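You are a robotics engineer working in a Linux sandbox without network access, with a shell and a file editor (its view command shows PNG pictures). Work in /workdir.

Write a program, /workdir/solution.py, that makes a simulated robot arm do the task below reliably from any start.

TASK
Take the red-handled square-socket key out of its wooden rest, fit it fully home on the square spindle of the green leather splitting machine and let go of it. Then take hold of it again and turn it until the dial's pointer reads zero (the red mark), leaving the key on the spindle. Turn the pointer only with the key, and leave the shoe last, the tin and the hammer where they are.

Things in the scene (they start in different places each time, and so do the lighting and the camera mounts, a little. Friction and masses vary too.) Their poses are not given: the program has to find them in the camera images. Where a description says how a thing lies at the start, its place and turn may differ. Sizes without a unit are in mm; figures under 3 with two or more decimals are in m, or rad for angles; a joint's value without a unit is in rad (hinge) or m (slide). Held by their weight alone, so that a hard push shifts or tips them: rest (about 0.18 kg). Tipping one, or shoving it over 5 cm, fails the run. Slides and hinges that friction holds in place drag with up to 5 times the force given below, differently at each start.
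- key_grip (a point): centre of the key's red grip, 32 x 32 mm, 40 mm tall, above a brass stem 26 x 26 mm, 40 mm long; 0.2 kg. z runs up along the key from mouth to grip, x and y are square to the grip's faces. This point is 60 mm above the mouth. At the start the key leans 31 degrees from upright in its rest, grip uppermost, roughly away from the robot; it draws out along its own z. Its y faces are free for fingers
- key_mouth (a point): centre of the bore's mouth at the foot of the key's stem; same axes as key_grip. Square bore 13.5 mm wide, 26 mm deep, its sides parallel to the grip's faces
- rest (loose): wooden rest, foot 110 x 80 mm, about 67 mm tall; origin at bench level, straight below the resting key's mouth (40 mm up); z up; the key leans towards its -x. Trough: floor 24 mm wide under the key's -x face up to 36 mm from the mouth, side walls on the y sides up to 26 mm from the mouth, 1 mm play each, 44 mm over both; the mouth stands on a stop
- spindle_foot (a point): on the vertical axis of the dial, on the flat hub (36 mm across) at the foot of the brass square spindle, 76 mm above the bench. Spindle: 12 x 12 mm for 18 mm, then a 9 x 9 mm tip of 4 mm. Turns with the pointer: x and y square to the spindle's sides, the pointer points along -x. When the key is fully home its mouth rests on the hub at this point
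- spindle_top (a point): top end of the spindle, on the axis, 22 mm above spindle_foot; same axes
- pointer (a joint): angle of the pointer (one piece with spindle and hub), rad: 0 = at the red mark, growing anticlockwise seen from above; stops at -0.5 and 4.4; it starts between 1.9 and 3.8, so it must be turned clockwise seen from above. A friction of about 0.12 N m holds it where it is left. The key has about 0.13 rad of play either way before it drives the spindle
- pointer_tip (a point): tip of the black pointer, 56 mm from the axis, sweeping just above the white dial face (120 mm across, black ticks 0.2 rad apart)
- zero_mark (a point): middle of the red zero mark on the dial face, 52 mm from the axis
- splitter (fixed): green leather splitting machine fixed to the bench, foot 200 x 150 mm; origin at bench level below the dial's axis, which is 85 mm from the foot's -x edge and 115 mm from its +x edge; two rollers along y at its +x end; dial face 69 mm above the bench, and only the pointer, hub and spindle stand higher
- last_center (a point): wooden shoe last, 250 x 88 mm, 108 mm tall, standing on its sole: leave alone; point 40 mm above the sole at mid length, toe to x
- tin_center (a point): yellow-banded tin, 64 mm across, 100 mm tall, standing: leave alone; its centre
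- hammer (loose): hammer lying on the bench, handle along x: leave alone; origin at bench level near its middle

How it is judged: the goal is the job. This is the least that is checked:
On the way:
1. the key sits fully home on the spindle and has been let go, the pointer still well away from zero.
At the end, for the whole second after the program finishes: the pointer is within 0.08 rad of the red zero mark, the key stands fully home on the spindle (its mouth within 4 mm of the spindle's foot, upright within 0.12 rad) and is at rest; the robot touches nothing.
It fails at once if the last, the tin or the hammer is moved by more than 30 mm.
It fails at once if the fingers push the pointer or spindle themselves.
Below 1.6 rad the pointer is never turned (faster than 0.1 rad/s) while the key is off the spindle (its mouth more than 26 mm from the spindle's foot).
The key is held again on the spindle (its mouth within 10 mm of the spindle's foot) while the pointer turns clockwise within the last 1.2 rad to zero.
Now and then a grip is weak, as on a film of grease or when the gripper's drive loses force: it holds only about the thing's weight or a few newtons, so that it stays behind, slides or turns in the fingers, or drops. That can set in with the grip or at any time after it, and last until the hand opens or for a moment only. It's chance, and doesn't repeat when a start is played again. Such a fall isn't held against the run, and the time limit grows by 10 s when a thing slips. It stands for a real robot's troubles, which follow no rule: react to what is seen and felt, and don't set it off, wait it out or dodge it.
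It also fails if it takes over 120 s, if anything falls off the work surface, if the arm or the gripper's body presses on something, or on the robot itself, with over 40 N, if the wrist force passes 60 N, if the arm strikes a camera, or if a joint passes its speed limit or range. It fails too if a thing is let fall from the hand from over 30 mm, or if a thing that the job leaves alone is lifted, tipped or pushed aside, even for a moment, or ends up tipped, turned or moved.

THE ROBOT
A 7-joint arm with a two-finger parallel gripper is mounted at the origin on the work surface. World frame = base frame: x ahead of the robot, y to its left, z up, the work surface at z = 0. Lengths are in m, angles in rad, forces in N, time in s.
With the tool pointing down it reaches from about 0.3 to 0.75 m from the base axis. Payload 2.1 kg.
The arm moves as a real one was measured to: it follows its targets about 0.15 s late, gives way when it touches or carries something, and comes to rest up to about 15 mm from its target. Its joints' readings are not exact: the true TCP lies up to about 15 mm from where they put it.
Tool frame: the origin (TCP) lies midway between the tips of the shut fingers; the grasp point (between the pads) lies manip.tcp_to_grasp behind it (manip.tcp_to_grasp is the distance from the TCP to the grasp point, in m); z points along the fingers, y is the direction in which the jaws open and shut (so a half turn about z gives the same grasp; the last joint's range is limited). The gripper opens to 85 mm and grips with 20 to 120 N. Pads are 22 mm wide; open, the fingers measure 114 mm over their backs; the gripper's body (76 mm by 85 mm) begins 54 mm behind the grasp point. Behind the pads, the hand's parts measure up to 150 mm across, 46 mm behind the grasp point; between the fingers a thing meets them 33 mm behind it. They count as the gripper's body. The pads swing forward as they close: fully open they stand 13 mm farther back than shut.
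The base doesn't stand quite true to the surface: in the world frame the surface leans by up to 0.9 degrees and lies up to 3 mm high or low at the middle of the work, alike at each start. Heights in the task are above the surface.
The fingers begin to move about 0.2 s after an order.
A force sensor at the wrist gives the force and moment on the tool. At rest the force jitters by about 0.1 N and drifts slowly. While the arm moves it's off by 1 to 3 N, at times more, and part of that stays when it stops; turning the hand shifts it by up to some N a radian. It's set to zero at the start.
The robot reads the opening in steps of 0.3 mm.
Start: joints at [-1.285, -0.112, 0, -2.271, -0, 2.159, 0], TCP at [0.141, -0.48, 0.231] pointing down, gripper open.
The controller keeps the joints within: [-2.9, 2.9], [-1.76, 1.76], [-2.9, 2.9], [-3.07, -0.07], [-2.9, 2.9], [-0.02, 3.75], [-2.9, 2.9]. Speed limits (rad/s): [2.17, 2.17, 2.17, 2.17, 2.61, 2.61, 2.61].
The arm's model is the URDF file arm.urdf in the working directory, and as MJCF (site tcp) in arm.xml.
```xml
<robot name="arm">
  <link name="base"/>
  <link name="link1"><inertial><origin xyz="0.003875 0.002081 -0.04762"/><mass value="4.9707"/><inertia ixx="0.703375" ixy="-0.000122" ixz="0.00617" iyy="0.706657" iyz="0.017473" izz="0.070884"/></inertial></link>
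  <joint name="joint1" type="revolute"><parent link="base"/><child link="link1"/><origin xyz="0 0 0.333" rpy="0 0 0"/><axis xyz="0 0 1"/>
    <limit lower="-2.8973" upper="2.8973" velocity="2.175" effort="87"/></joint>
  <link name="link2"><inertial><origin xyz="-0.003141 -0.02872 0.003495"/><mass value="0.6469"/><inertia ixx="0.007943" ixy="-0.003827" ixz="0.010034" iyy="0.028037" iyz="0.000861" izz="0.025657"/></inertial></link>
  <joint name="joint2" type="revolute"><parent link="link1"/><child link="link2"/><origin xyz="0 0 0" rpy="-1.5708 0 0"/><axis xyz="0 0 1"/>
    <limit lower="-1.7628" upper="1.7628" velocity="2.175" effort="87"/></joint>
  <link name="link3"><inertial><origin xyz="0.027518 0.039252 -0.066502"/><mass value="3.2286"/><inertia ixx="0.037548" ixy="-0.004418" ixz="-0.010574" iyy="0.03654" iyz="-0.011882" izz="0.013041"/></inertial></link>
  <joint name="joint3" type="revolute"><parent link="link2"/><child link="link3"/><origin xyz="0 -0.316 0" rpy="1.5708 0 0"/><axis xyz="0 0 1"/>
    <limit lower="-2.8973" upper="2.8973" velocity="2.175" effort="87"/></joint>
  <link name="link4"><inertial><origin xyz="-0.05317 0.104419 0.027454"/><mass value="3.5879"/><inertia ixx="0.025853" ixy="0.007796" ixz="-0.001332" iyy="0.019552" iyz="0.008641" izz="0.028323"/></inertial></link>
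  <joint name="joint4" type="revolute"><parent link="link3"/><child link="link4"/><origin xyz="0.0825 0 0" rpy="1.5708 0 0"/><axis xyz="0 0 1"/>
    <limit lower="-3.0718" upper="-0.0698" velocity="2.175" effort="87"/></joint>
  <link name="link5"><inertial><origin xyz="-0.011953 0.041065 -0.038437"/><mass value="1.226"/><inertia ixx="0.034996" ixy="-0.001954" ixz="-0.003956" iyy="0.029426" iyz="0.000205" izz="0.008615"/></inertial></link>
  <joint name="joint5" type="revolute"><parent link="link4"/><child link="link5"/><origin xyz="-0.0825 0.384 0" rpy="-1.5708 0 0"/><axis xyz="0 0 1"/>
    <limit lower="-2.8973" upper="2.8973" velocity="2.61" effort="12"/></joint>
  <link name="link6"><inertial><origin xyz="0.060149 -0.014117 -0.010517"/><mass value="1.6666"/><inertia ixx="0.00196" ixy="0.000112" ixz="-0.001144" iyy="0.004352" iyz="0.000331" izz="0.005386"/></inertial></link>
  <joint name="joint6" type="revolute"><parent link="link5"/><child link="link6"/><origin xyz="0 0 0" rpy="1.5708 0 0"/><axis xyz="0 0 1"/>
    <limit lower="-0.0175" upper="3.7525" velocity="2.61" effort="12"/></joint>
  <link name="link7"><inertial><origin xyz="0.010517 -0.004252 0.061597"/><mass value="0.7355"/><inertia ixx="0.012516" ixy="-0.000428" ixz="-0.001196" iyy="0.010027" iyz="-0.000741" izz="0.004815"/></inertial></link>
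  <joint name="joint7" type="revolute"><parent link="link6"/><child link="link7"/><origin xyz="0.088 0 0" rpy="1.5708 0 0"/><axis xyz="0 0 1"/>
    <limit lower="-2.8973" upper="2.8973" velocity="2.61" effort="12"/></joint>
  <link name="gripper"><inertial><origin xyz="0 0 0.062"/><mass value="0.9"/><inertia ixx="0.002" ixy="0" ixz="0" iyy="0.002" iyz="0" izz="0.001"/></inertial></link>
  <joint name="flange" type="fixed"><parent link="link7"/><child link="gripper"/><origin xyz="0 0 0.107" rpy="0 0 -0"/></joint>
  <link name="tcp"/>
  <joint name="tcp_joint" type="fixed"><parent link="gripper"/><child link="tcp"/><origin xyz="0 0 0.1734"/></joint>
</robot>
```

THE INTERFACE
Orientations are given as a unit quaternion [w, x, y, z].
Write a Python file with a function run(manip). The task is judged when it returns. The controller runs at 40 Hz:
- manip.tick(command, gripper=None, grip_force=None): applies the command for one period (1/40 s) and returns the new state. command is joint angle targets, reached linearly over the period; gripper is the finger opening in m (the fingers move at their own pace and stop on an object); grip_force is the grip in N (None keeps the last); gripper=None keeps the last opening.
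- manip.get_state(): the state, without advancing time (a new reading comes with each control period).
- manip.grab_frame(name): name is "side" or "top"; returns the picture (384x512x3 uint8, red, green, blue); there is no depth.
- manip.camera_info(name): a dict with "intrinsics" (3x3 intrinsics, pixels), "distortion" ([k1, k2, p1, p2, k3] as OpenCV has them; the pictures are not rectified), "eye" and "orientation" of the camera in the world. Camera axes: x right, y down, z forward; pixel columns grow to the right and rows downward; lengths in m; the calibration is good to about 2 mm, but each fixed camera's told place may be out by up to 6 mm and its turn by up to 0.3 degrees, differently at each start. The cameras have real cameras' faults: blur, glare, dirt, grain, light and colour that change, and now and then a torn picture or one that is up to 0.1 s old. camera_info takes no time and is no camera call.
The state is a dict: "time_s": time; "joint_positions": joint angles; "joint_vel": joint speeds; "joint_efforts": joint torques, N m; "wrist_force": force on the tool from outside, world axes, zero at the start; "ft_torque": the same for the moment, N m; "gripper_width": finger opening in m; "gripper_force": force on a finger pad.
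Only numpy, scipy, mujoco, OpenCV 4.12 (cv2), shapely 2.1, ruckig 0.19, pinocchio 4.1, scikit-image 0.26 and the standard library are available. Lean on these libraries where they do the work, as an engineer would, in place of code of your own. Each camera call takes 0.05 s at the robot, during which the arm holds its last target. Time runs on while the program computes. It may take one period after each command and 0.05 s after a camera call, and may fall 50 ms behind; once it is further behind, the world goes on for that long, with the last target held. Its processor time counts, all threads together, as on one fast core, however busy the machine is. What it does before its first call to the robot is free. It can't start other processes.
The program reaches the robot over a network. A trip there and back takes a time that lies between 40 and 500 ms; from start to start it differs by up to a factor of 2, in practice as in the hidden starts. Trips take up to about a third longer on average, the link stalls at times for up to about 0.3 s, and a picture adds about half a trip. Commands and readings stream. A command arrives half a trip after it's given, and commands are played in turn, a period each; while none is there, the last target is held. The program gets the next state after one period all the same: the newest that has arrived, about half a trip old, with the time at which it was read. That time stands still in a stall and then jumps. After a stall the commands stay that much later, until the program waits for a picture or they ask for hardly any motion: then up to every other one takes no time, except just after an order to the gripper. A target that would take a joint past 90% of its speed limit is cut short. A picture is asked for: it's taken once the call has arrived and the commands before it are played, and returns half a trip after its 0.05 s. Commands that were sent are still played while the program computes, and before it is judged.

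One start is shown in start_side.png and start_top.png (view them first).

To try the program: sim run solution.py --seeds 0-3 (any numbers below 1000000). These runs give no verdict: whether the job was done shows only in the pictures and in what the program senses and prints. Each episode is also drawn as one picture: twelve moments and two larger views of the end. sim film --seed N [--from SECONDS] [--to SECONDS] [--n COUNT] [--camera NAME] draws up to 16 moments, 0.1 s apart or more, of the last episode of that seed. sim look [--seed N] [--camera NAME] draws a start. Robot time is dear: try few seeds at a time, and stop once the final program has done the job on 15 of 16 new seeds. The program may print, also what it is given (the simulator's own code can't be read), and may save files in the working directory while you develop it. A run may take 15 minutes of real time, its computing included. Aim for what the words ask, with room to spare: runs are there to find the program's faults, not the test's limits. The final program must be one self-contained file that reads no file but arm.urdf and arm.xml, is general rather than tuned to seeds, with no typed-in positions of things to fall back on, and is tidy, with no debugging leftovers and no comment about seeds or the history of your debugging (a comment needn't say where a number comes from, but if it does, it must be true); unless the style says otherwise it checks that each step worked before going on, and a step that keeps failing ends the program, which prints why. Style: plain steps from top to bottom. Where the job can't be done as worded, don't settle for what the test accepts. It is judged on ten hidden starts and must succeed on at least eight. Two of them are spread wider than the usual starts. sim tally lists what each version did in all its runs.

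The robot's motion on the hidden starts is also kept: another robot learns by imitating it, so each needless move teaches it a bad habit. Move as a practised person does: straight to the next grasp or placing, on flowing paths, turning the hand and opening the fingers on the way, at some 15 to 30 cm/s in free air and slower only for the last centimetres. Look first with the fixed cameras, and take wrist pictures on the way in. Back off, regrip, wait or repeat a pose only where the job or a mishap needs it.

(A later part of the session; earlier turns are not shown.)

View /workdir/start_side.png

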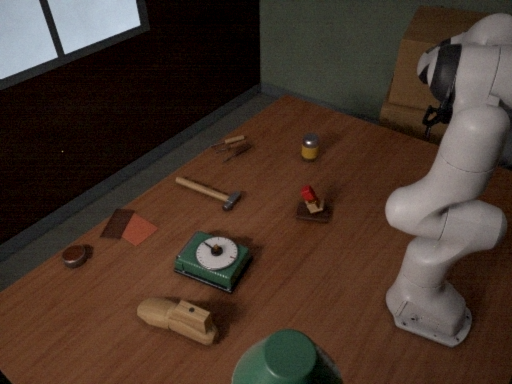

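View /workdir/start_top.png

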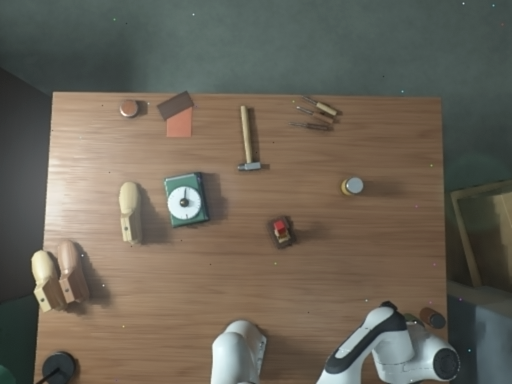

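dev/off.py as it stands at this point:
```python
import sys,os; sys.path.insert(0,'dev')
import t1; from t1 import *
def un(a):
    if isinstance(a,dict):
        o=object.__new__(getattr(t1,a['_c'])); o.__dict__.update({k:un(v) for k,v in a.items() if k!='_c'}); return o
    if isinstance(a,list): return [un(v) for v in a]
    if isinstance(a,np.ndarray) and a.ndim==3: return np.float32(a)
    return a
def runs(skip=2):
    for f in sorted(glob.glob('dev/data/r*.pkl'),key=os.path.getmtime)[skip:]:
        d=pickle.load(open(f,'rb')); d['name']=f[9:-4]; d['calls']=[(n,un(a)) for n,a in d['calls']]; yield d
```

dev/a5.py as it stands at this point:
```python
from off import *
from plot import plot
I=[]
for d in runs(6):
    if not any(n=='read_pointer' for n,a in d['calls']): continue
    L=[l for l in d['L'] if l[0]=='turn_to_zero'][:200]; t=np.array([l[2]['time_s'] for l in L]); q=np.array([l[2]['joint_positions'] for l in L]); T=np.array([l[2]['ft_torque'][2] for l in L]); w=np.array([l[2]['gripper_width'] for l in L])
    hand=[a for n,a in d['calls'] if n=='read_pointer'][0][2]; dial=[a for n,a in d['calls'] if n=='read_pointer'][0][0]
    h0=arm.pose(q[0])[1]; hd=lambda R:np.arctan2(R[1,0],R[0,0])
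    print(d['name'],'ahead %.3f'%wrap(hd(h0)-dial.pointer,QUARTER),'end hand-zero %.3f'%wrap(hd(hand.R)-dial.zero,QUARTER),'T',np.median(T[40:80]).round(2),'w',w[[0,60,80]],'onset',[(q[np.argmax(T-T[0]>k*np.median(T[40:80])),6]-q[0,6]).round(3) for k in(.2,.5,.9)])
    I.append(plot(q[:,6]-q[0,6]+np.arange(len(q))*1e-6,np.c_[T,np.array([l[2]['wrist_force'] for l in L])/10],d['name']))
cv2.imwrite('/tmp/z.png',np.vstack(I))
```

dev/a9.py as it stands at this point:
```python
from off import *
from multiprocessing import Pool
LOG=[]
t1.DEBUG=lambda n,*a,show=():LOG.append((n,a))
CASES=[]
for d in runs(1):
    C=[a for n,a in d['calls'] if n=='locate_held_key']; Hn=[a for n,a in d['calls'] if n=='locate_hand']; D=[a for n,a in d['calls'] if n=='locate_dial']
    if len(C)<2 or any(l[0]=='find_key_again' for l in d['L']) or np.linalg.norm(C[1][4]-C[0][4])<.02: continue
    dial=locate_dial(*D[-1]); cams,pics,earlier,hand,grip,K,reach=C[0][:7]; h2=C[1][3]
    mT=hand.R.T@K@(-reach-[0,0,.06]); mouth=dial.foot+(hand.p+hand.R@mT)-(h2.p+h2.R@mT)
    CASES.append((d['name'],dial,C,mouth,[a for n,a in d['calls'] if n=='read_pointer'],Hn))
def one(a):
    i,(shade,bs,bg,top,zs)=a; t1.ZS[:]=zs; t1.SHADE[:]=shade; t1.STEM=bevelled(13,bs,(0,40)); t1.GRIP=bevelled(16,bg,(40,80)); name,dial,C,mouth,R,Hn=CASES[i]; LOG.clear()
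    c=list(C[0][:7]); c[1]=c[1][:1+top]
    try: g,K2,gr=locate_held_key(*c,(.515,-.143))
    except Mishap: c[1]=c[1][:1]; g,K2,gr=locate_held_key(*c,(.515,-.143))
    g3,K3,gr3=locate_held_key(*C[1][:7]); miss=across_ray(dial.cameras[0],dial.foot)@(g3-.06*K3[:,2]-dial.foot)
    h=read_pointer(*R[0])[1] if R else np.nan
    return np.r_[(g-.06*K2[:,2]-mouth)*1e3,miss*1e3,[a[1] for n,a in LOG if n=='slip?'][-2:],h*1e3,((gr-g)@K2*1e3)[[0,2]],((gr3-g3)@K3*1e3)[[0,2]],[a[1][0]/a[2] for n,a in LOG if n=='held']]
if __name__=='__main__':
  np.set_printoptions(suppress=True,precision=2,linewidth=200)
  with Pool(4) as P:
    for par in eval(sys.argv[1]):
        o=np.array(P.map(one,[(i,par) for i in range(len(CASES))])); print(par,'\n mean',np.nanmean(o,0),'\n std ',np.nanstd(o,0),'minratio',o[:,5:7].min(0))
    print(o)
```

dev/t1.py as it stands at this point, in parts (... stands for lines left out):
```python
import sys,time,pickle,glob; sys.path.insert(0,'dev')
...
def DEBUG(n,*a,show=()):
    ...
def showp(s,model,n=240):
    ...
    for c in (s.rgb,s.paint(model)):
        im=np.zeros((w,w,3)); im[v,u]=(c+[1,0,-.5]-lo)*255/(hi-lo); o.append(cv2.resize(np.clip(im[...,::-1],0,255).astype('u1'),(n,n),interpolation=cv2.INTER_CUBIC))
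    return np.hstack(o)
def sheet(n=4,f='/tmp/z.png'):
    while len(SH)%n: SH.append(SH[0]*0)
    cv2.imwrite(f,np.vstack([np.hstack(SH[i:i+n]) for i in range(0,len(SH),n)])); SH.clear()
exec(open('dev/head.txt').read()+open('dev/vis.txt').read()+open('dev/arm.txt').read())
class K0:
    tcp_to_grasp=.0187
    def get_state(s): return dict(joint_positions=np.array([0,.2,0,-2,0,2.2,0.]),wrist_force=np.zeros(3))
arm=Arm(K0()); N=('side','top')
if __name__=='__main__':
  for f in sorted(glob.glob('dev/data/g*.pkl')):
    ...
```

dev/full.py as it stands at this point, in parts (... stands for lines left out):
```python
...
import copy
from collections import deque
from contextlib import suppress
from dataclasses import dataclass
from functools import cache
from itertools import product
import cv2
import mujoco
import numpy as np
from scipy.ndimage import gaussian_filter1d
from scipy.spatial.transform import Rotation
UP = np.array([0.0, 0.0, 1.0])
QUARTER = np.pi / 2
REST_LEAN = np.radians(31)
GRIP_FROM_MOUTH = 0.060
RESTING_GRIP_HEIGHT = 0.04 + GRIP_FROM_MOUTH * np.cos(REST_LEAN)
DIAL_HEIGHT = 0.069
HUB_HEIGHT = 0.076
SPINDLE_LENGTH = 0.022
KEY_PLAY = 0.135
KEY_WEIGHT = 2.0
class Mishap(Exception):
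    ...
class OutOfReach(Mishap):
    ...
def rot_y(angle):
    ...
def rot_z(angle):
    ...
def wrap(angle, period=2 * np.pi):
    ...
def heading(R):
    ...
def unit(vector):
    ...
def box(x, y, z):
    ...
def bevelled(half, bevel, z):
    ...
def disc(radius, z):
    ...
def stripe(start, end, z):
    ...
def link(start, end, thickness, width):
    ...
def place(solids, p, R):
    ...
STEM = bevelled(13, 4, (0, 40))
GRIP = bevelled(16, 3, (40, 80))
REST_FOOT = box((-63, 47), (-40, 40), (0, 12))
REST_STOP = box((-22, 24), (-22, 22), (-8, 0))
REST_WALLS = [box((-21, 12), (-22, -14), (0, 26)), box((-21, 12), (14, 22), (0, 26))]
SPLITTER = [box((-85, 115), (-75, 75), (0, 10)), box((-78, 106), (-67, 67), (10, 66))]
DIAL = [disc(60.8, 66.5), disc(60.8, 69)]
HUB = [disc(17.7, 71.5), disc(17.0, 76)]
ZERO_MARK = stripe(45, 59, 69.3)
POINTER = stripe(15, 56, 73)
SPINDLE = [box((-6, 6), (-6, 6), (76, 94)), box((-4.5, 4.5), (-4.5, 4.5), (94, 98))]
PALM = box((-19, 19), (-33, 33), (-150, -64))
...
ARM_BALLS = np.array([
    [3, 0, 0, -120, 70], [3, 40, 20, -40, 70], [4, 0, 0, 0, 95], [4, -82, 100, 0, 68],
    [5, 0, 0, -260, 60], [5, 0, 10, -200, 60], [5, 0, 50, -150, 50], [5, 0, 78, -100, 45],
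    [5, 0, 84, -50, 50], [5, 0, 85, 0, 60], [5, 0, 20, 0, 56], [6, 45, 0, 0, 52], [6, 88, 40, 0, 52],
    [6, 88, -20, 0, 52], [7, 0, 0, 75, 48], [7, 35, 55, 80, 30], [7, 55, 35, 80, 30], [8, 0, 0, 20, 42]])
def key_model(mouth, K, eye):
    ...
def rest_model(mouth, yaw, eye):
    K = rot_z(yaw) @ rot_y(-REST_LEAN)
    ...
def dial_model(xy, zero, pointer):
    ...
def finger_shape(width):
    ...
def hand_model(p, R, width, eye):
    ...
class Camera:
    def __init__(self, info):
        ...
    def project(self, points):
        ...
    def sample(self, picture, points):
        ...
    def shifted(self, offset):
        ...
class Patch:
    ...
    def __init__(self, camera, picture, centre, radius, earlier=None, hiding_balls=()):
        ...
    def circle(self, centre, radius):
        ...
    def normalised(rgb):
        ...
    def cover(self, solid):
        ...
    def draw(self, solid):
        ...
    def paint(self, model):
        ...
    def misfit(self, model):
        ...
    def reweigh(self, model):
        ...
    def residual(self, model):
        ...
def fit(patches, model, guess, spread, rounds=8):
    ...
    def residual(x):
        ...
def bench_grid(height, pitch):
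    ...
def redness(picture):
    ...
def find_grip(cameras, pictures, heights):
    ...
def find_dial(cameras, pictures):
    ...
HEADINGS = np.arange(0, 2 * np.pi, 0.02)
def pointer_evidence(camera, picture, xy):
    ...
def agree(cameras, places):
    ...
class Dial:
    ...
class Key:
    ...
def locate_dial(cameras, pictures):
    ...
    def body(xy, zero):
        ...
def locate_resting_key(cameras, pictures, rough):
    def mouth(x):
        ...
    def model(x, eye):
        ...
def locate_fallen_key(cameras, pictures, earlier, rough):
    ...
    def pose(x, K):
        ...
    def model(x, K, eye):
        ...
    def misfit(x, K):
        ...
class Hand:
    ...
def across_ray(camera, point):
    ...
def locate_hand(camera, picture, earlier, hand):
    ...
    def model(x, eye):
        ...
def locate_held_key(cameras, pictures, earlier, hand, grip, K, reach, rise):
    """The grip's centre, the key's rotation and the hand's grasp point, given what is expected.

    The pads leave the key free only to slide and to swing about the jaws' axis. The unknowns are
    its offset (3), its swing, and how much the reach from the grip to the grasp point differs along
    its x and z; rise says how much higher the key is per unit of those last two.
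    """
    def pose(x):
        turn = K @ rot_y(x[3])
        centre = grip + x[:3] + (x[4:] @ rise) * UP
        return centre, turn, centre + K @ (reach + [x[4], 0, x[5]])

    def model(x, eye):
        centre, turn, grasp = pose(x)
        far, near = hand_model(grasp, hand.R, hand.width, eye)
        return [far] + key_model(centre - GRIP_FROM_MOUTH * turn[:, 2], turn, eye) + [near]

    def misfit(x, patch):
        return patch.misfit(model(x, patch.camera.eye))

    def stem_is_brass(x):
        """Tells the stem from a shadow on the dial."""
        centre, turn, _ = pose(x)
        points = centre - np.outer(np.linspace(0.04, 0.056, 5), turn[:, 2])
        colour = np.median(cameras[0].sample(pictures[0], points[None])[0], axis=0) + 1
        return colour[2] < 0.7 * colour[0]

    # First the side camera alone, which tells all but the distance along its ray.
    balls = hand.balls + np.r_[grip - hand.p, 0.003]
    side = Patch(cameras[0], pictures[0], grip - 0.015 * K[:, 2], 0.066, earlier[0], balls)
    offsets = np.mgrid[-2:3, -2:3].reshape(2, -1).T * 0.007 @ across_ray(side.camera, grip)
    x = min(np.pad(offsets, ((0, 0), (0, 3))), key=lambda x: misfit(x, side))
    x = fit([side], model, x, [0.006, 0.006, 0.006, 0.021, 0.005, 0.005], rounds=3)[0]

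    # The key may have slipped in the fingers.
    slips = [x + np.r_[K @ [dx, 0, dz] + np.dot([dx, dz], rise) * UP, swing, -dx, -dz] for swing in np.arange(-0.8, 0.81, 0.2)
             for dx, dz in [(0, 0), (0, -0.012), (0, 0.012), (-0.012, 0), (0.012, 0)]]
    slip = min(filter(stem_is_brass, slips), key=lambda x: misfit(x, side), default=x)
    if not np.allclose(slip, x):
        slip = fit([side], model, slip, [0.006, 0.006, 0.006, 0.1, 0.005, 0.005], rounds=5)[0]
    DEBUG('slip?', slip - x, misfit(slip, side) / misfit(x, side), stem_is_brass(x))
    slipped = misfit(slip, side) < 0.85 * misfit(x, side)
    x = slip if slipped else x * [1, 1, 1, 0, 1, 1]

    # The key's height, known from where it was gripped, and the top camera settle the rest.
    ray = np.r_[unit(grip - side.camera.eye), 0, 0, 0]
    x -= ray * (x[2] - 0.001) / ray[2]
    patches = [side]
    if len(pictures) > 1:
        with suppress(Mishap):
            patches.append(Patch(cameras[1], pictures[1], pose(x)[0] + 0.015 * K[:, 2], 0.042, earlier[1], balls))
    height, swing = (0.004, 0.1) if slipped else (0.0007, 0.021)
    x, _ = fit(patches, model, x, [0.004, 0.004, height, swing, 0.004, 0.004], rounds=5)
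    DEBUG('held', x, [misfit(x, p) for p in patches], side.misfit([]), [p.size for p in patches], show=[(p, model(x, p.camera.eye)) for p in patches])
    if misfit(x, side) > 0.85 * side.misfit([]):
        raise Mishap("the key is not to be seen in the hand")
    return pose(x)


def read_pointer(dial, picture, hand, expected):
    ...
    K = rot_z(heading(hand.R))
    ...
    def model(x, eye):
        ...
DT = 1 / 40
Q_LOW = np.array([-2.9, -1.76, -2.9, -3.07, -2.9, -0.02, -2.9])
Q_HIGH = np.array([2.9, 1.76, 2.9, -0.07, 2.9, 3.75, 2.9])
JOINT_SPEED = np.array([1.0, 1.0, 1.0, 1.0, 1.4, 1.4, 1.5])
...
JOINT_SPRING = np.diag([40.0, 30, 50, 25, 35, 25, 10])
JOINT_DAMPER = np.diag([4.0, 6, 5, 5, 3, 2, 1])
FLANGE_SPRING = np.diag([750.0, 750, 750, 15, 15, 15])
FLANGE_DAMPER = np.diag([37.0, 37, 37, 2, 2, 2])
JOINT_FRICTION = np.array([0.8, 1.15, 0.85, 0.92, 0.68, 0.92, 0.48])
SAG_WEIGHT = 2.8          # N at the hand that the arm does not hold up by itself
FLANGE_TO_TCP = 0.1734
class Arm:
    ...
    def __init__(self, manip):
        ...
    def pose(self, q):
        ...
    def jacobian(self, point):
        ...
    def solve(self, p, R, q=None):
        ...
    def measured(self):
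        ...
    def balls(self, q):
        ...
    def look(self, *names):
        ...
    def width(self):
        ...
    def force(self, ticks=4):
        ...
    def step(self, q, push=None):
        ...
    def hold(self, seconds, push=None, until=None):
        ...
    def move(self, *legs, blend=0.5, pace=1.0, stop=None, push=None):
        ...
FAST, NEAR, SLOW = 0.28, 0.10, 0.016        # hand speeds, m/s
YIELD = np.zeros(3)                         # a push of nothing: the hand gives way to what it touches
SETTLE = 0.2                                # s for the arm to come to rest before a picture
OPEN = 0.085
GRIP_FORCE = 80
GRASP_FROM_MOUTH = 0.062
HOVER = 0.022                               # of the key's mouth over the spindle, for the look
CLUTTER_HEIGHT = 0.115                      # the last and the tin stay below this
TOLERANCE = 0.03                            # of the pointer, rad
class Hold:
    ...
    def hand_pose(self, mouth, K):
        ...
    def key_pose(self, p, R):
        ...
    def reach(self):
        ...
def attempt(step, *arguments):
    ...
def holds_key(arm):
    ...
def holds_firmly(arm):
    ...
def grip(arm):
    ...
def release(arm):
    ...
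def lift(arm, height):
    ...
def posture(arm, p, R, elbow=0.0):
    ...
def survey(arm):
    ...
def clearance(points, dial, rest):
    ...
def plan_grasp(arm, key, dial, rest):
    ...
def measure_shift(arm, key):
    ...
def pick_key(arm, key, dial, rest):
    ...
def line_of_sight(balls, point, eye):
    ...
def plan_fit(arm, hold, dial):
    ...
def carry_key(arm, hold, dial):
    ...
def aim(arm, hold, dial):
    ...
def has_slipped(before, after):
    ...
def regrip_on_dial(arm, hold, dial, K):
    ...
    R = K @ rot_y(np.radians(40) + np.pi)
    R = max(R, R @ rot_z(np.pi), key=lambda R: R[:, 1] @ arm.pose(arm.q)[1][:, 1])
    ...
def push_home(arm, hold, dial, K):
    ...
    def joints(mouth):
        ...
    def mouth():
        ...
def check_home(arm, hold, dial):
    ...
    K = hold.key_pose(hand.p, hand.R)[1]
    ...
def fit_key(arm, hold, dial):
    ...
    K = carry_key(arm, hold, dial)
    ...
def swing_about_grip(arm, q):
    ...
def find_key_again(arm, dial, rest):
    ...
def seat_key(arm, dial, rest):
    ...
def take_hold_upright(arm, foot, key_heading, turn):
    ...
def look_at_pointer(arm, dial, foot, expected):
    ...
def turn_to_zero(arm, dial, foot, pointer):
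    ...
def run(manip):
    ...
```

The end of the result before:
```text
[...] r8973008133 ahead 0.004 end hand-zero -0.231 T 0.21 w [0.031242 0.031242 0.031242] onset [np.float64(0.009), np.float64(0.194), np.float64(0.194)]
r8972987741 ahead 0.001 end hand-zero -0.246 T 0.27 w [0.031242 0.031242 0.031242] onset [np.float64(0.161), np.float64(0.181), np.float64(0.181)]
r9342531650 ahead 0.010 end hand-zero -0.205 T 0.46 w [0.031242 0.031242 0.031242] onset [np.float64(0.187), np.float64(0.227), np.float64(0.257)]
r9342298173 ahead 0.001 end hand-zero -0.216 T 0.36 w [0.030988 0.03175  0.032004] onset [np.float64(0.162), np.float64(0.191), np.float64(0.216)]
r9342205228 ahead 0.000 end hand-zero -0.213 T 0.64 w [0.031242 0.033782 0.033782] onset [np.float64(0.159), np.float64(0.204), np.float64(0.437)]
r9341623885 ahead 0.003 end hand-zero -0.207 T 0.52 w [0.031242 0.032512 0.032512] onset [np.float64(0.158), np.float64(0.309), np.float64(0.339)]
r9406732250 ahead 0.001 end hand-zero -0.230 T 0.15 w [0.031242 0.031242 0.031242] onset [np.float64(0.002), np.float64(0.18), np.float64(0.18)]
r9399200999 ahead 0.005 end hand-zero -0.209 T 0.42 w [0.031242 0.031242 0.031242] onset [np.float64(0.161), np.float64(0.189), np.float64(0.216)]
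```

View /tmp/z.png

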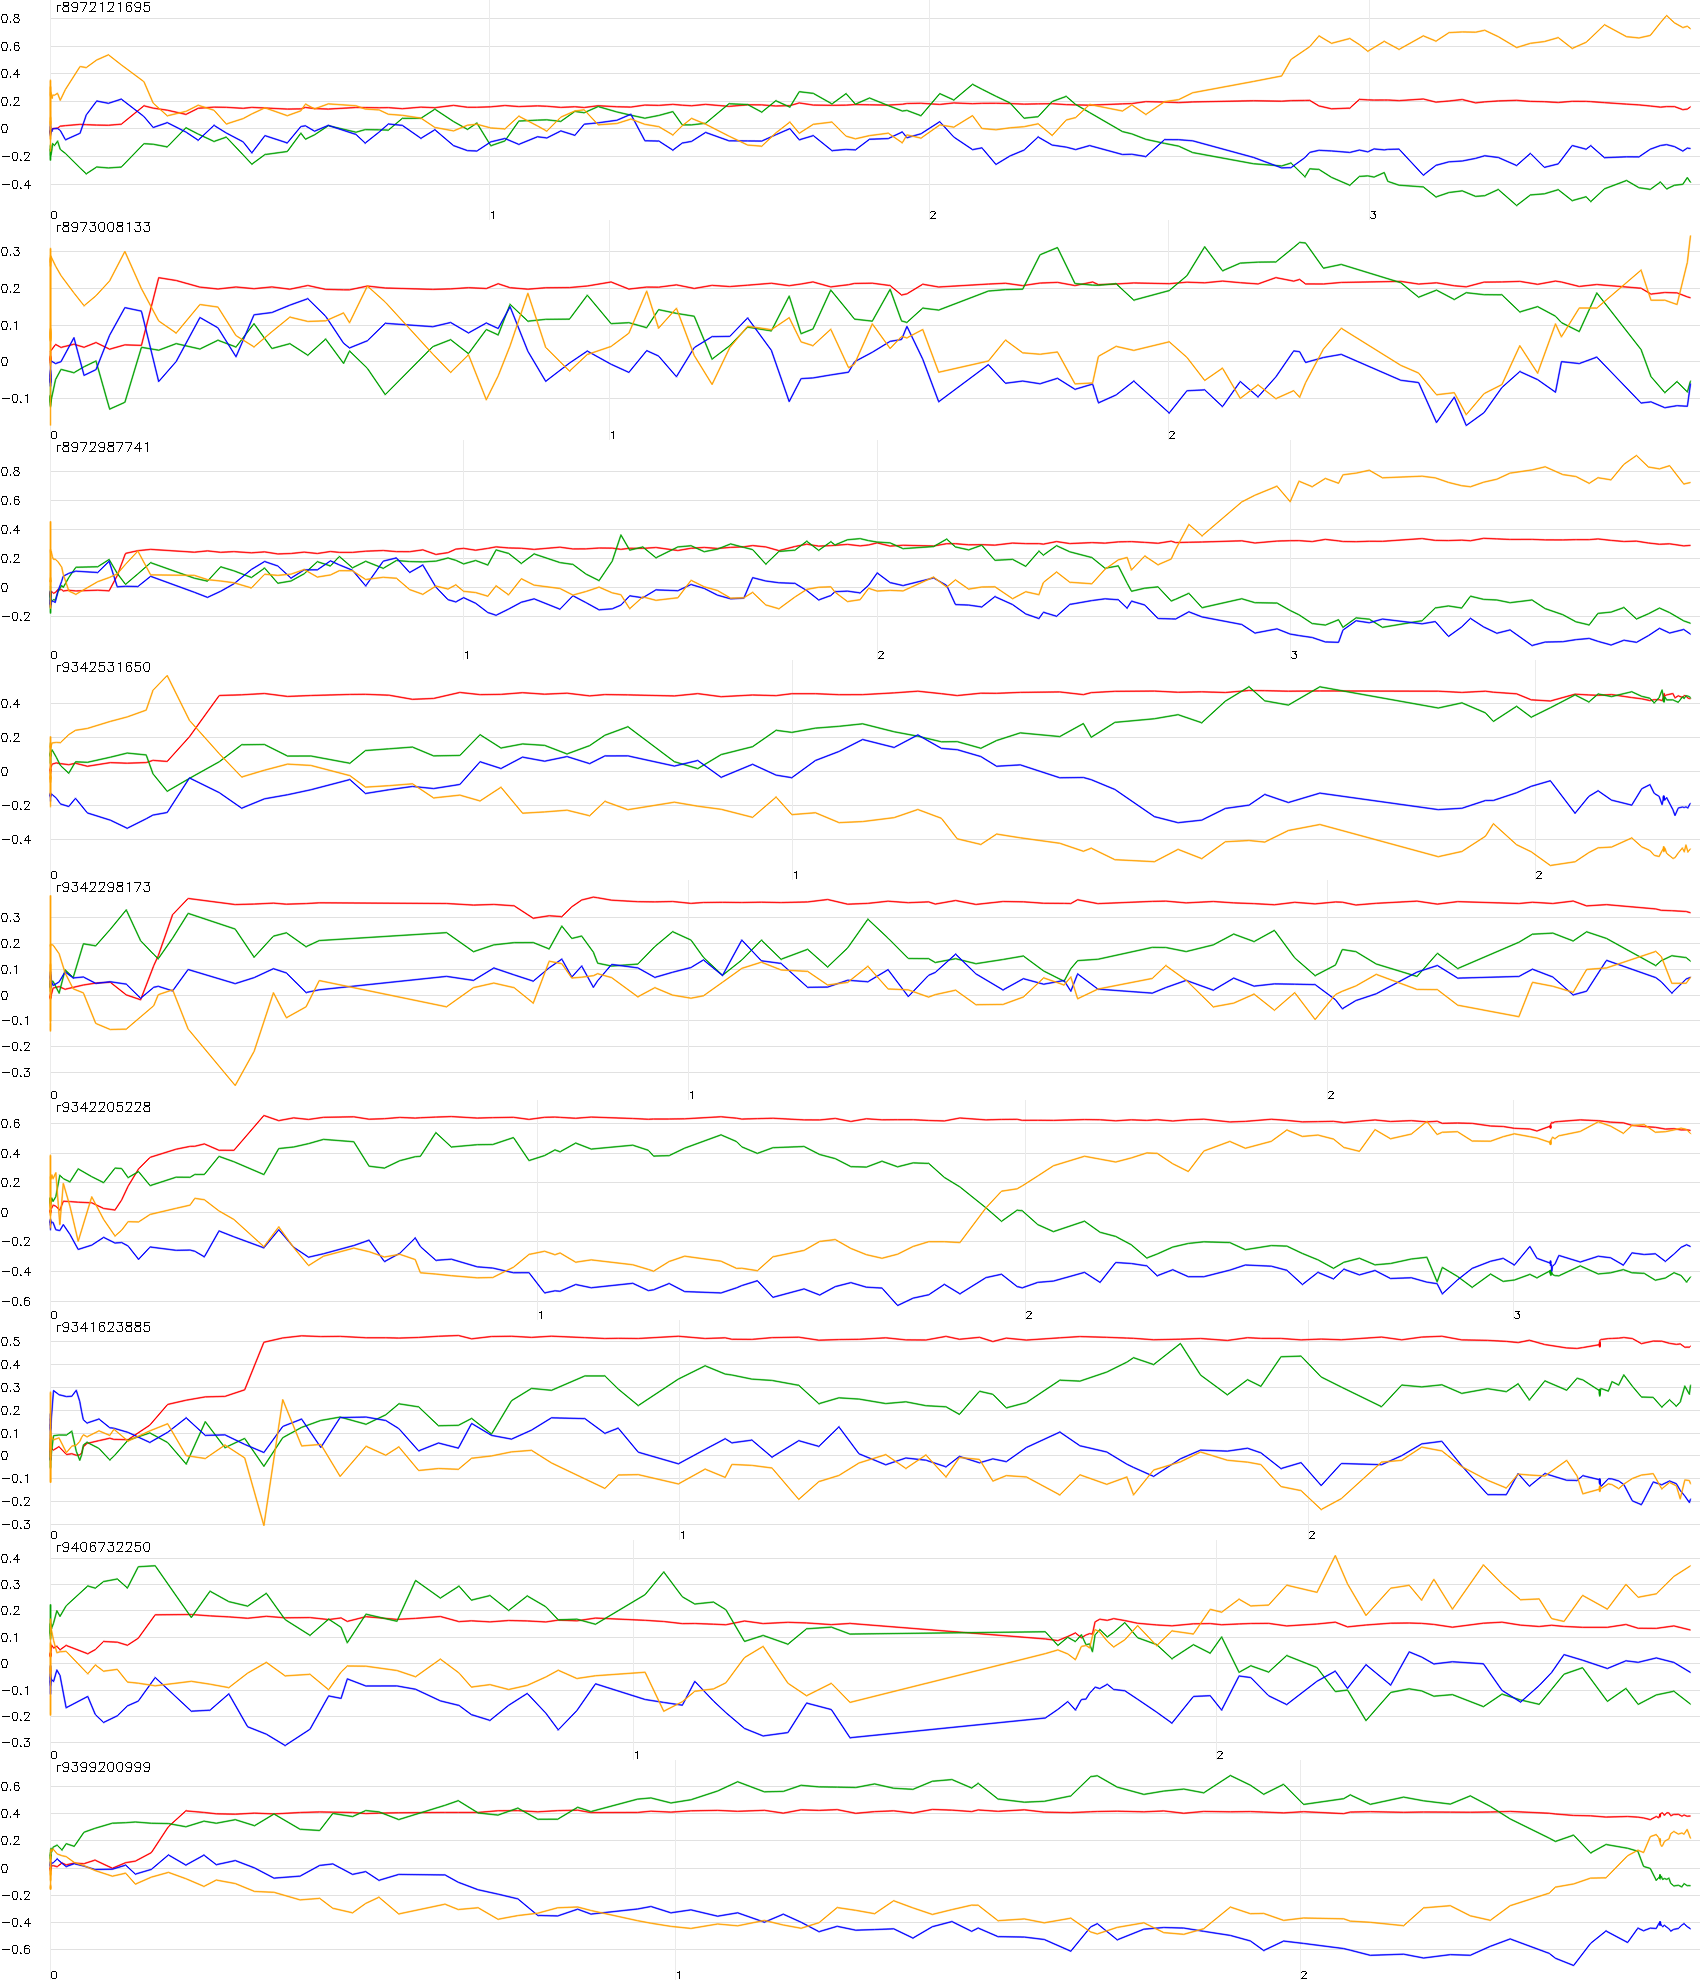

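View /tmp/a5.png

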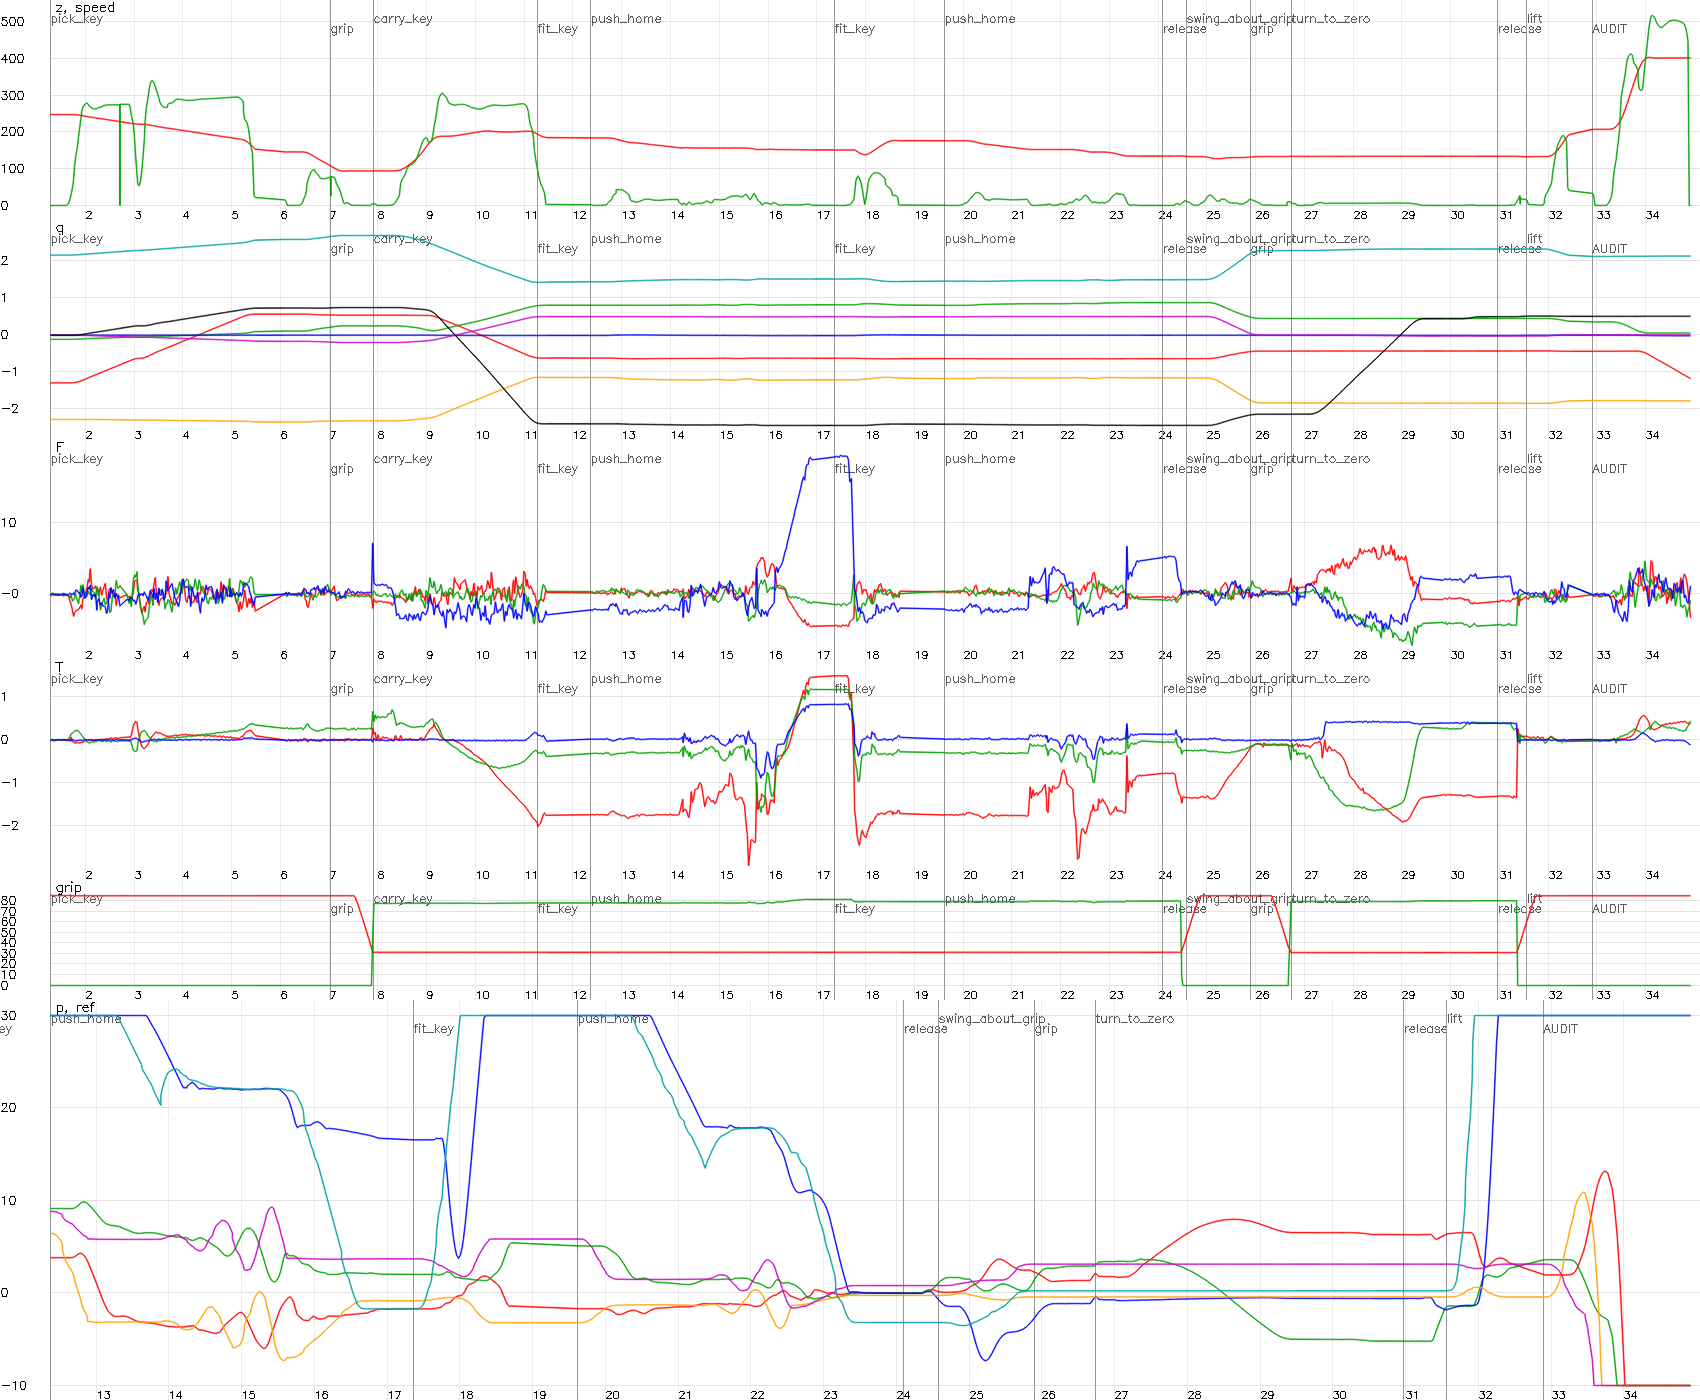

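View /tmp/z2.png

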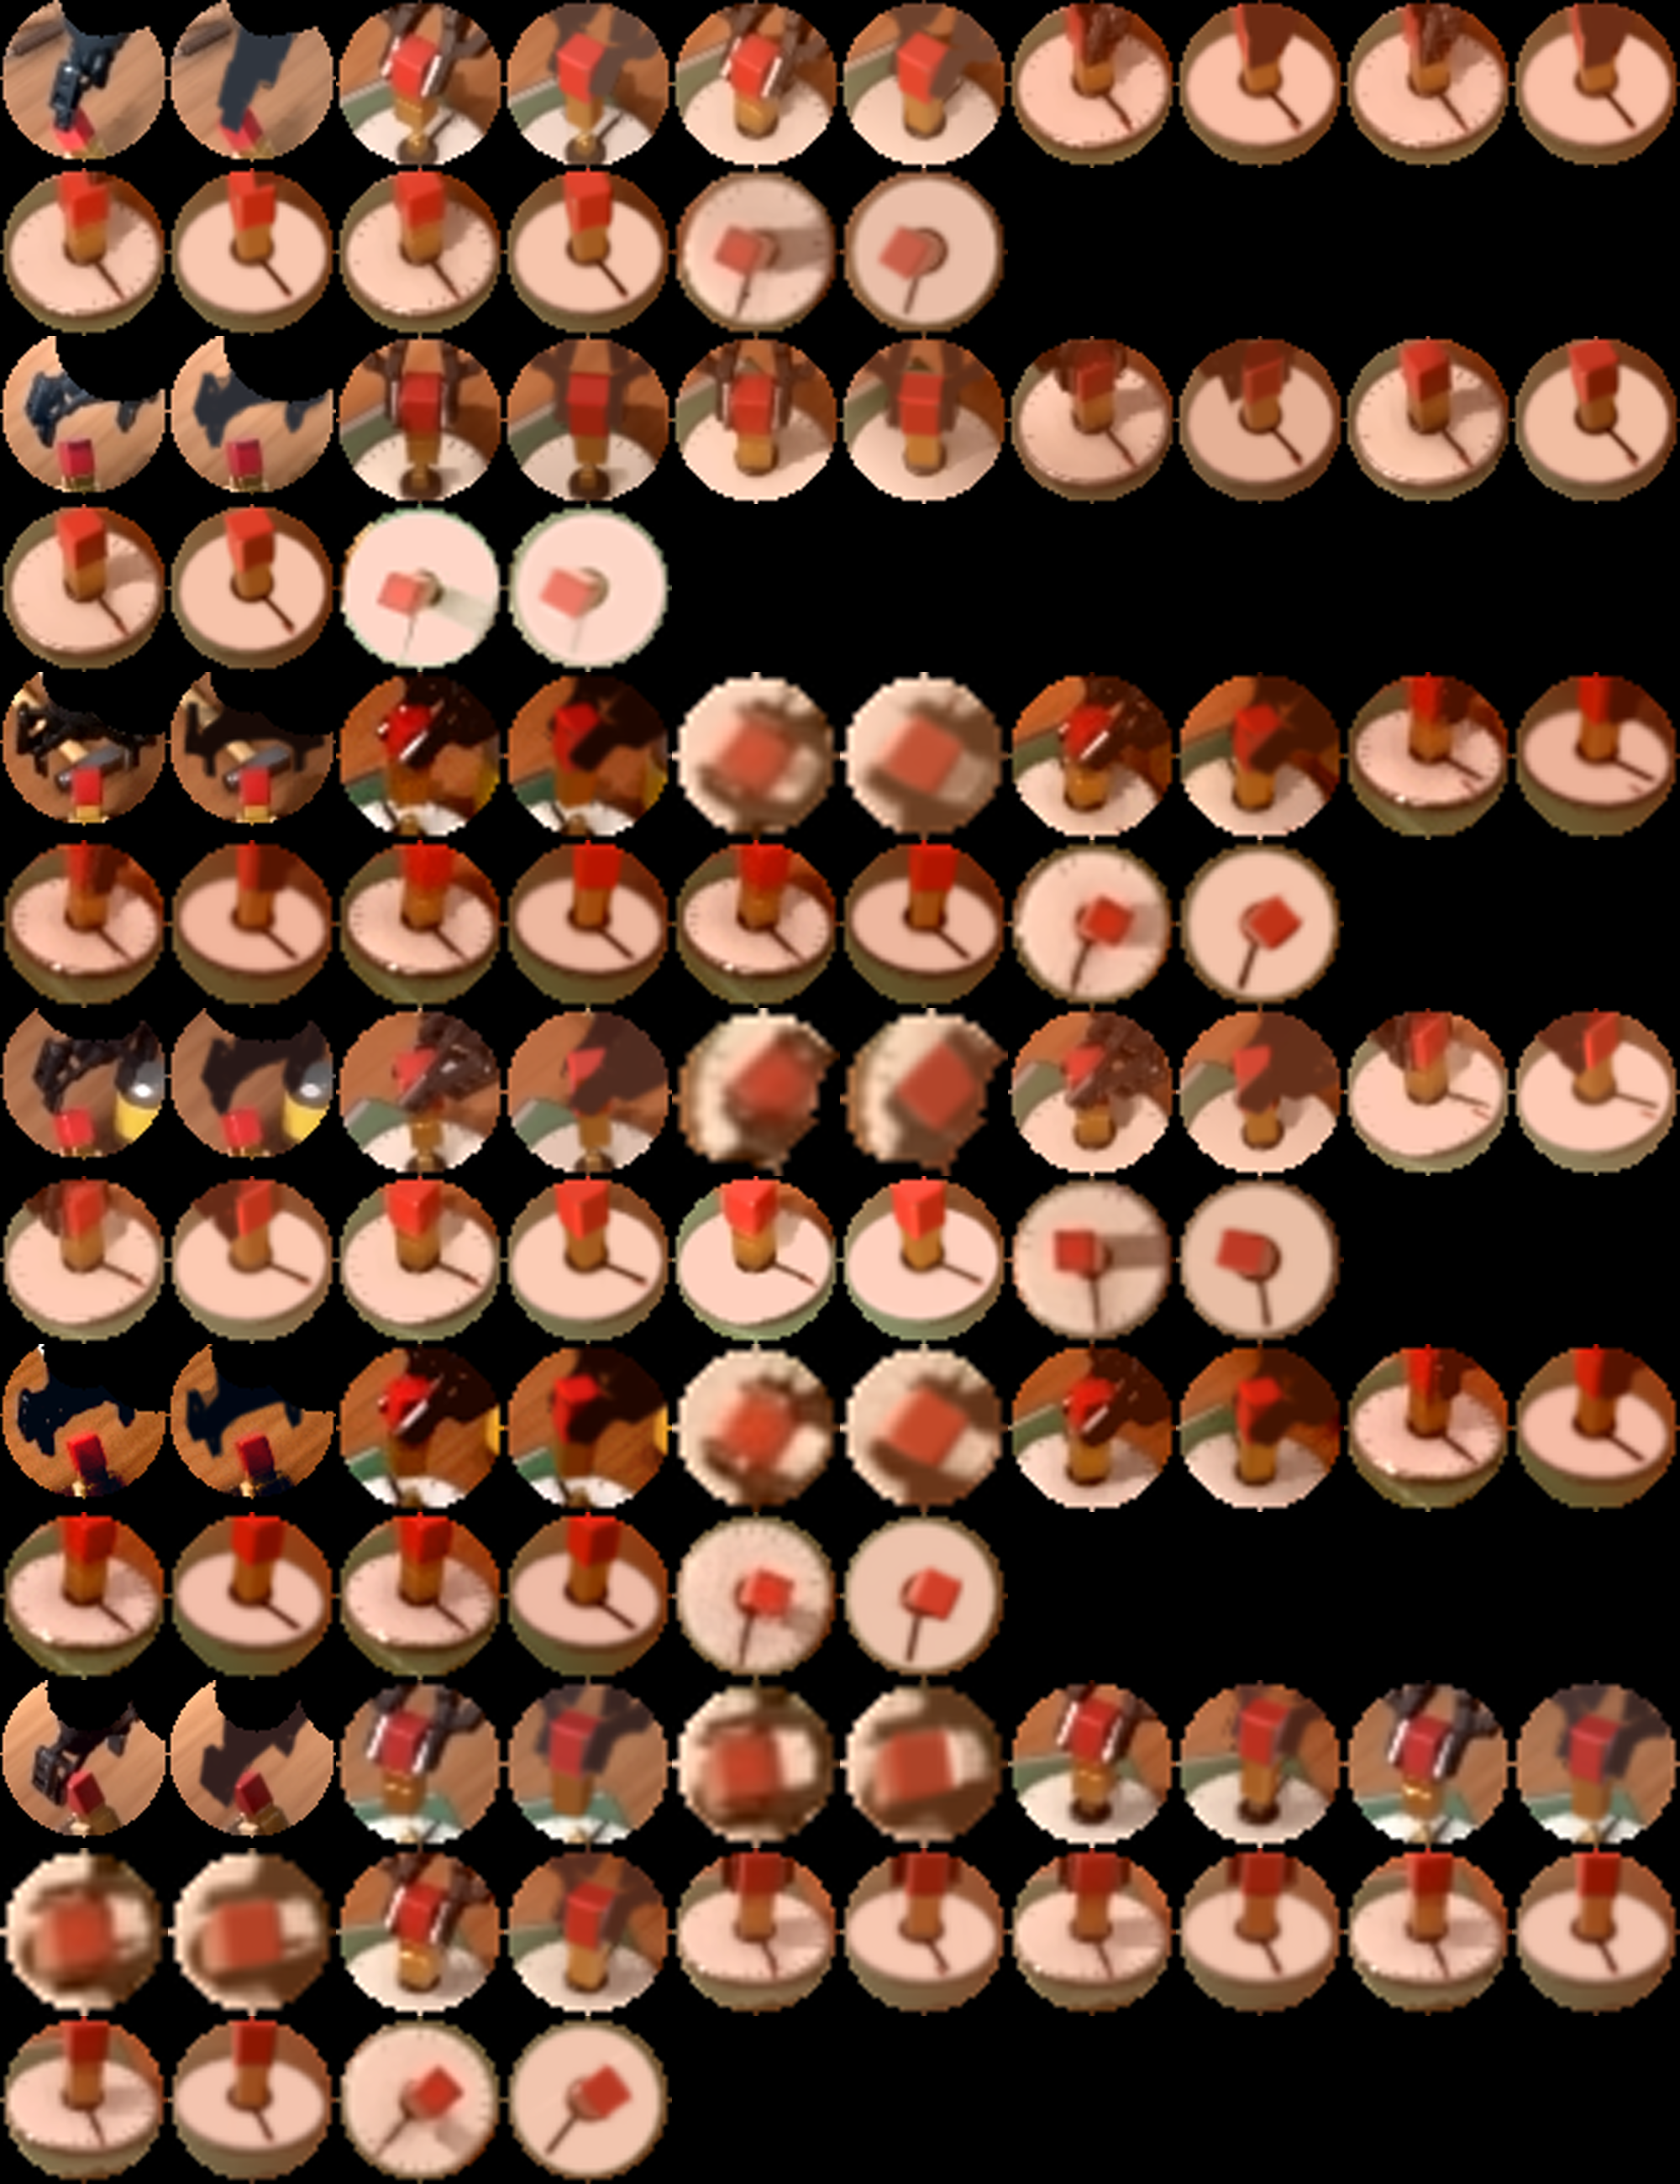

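```bash
cd /workdir; cat > dev/a11.py <<'E'
from off import *
for d in runs(12):
    L=[l for l in d['L'] if l[0]=='turn_to_zero']
    if L: print(d['name'],[(round(l[2]['gripper_force']),round(l[2]['gripper_width']*1e3,1)) for l in L[::7]][:14])
E
python dev/a11.py; sed -i 's/locate_held_key(\*c,(.515,-.143))/locate_held_key(*c,np.array([.515,-.143]))/g; s/locate_held_key(\*C\[1\]\[:7\])/locate_held_key(*C[1][:7],np.zeros(2))/; s/ t1.ZS\[:\]=zs;//; s/ t1.SHADE\[:\]=shade;//; s/h2=C\[1\]\[3\]/h2=C[-1][3]/' dev/a9.py; OMP_NUM_THREADS=1 python dev/a9.py "[(0,4,3,1,0)]"
```

```text
r9342531650 [(79, 31.2), (79, 31.2), (79, 31.2), (80, 31.2), (79, 31.2), (79, 31.2), (79, 31.2), (79, 31.2), (79, 31.2), (79, 31.2), (79, 31.2), (79, 31.2), (79, 31.2), (79, 31.2)]
r9342298173 [(79, 31.0), (80, 31.0), (80, 31.0), (80, 31.0), (80, 31.0), (22, 31.8), (21, 31.8), (21, 31.8), (21, 31.8), (21, 31.8), (21, 32.0), (21, 32.0), (21, 32.0), (21, 32.0)]
r9342205228 [(80, 31.2), (80, 31.2), (80, 31.2), (80, 31.2), (18, 31.8), (18, 33.5), (77, 33.8), (77, 33.8), (77, 33.8), (77, 33.8), (77, 33.8), (78, 33.8), (78, 33.8), (78, 33.8)]
r9341623885 [(79, 31.2), (80, 31.2), (14, 31.8), (10, 32.0), (10, 32.0), (10, 34.3), (77, 32.5), (77, 32.5), (77, 32.5), (77, 32.5), (77, 32.5), (77, 32.5), (76, 32.5), (76, 32.5)]
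r9406732250 [(79, 31.2), (79, 31.2), (79, 31.2), (79, 31.2), (79, 31.2), (79, 31.2), (79, 31.2), (79, 31.2), (79, 31.2), (79, 31.2), (79, 31.2), (79, 31.2), (79, 31.2), (79, 31.2)]
r9399200999 [(79, 31.2), (80, 31.2), (80, 31.2), (80, 31.2), (80, 31.2), (80, 31.2), (80, 31.2), (80, 31.2), (80, 31.2), (80, 31.2), (80, 31.2), (80, 31.2), (79, 31.2), (80, 31.2)]
(0, 4, 3, 1, 0) 
 mean [ 1.01 -0.92  0.06 -0.6   2.05  1.    1.    2.38  4.49  3.76  5.54  2.18  0.34  0.36] 
 std  [1.12 1.63 1.25 1.38 3.16 0.   0.   1.06 2.93 2.37 2.82 3.01 0.1  0.12] minratio [1. 1.]
[[ 2.47 -2.98 -1.24 -0.42  0.26  1.    1.    4.29  8.52  3.65  9.38  5.92  0.1   0.16]
 [ 0.91  0.04  0.54 -0.51  1.87  1.    1.    2.61 11.89  5.47 11.8  -0.3   0.25  0.32]
 [ 2.28 -2.33  0.46  0.9   1.52  1.    1.    1.03  3.8   2.93  5.22  2.32  0.43  0.45]
 [ 0.65 -1.14 -0.38 -0.75  0.32  1.    1.    3.33  4.45  3.63  5.97  4.42  0.37  0.54]
 [ 0.39 -1.06  1.28  0.27  0.3   1.    1.    1.91  5.56 -1.17  6.38  2.92  0.45  0.43]
 [ 0.64 -0.52  0.4  -0.82  0.54  1.    1.    2.42  3.72  7.72  2.15  8.65  0.33  0.4 ]
 [ 0.51 -1.79 -0.01 -0.77  1.28  1.    1.    2.23  6.44  1.39  6.93 -1.5   0.31  0.28]
 [-0.3   0.54  0.32  0.66  1.54  1.    1.    2.86  5.96  4.79  6.49  4.01  0.2   0.16]
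 [-0.24 -0.45 -0.78  0.43  0.23  1.    1.     nan  3.15  4.08  2.96  2.03  0.35  0.23]
 [-0.04  0.24  1.42  0.06  1.99  1.    1.    2.4   4.34  2.78  5.3  -0.53  0.45  0.43]
 [ 0.22  1.9   2.79 -0.82  3.64  1.    1.    0.55  1.08  5.6   1.34 -3.    0.35  0.43]
 [ 1.8   0.34 -1.56 -0.8   1.16  1.    1.    1.83  3.51  4.08  3.86  0.38  0.33  0.37]
 [ 0.01  0.02  0.85  0.31  0.93  1.    1.    4.1   1.19  8.24  3.12  5.49  0.42  0.27]
 [ 2.69 -1.59 -0.84 -1.62  1.75  1.    1.    0.97  4.22  1.69  3.23  1.31  0.28  0.45]
 [ 3.18 -5.09 -2.31 -5.1  13.42  1.    1.    2.84 -0.45  1.45  8.91  0.54  0.53  0.5 ]]
```

```bash
cd /workdir; cp dev/vis.txt /tmp/vis.bak; python - <<'E'
s=open('dev/vis.txt').read()
s=s.replace("(0.0007, 0.021)","(ZS[0], ZS[1])").replace("swing, 0.004, 0.004], rounds=5)","swing, ZS[4], ZS[4]], rounds=ZS[3])").replace("(x[2] - 0.001)","(x[2] - ZS[2])")+"ZS=[0]*5\n"
open('dev/vis.txt','w').write(s)
s=open('dev/a9.py').read()
s=s.replace("top,zs)=a;","top,zs)=a; t1.ZS[:]=zs;").replace("print(par,'\\n mean',np.nanmean(o,0),'\\n std ',np.nanstd(o,0),'minratio',o[:,5:7].min(0))","print(par,np.mean(o[:,:3],0),np.std(o[:,:3],0),np.sort(np.hypot(o[:,0],o[:,1])).round(1))").replace("    print(o)\n","")
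open('dev/a9.py','w').write(s)
E
OMP_NUM_THREADS=1 python dev/a9.py "[(0,4,3,1,z) for z in [(.0007,.021,.001,5,.004),(.0007,.021,.001,12,.004),(.0015,.021,.001,12,.004),(.0007,.021,.002,5,.004),(.0007,.021,.002,10,.004),(.0007,.021,.002,10,.001),(.0007,.004,.002,10,.004),(.0004,.021,.002,10,.004),(.0012,.021,.003,10,.004)]]"
```

```text
(0, 4, 3, 1, (0.0007, 0.021, 0.001, 5, 0.004)) [ 1.01 -0.92  0.06] [1.12 1.63 1.25] [0.  0.2 0.5 0.6 0.8 0.9 1.1 1.3 1.8 1.9 1.9 3.1 3.3 3.9 6. ]
(0, 4, 3, 1, (0.0007, 0.021, 0.001, 12, 0.004)) [ 1.04 -0.97  0.04] [1.07 1.63 1.24] [0.3 0.5 0.6 0.8 0.8 0.9 1.1 1.4 1.8 1.9 1.9 3.1 3.2 3.9 6. ]
(0, 4, 3, 1, (0.0015, 0.021, 0.001, 12, 0.004)) [ 1.1  -1.01 -0.13] [1.02 1.56 1.49] [0.5 0.7 0.7 0.9 0.9 1.  1.8 1.8 1.9 2.1 2.3 2.6 3.2 4.  5.3]
(0, 4, 3, 1, (0.0007, 0.021, 0.002, 5, 0.004)) [ 0.66 -0.54  0.7 ] [1.24 1.72 1.45] [0.5 0.6 0.6 0.7 0.8 1.  1.1 1.2 1.7 1.8 2.5 2.7 2.8 3.8 5.6]
(0, 4, 3, 1, (0.0007, 0.021, 0.002, 10, 0.004)) [ 0.76 -0.66  0.61] [1.13 1.68 1.39] [0.2 0.5 0.6 0.7 0.8 0.9 1.  1.1 1.2 1.8 2.5 2.6 2.8 3.9 5.6]
(0, 4, 3, 1, (0.0007, 0.021, 0.002, 10, 0.001)) [ 0.77 -0.66  0.55] [1.14 1.66 1.44] [0.1 0.5 0.6 0.7 0.8 0.8 1.  1.1 1.5 1.7 2.7 2.8 3.  3.9 5.2]
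(0, 4, 3, 1, (0.0007, 0.004, 0.002, 10, 0.004)) [ 1.03 -0.16  0.51] [1.14 1.66 1.26] [0.1 0.6 0.7 0.7 0.9 1.2 1.2 1.2 2.1 2.2 2.6 2.8 3.  3.5 5.1]
(0, 4, 3, 1, (0.0004, 0.021, 0.002, 10, 0.004)) [ 0.48 -0.36  1.1 ] [1.45 1.88 1.65] [0.5 0.6 0.7 0.8 1.  1.  1.1 1.1 1.7 2.5 2.5 2.8 3.4 3.8 5.9]
(0, 4, 3, 1, (0.0012, 0.021, 0.003, 10, 0.004)) [ 0.71 -0.56  0.65] [1.17 1.67 1.78] [0.4 0.6 0.6 0.7 0.9 0.9 1.4 1.5 1.7 2.  2.3 2.8 3.  4.  4.7]
```

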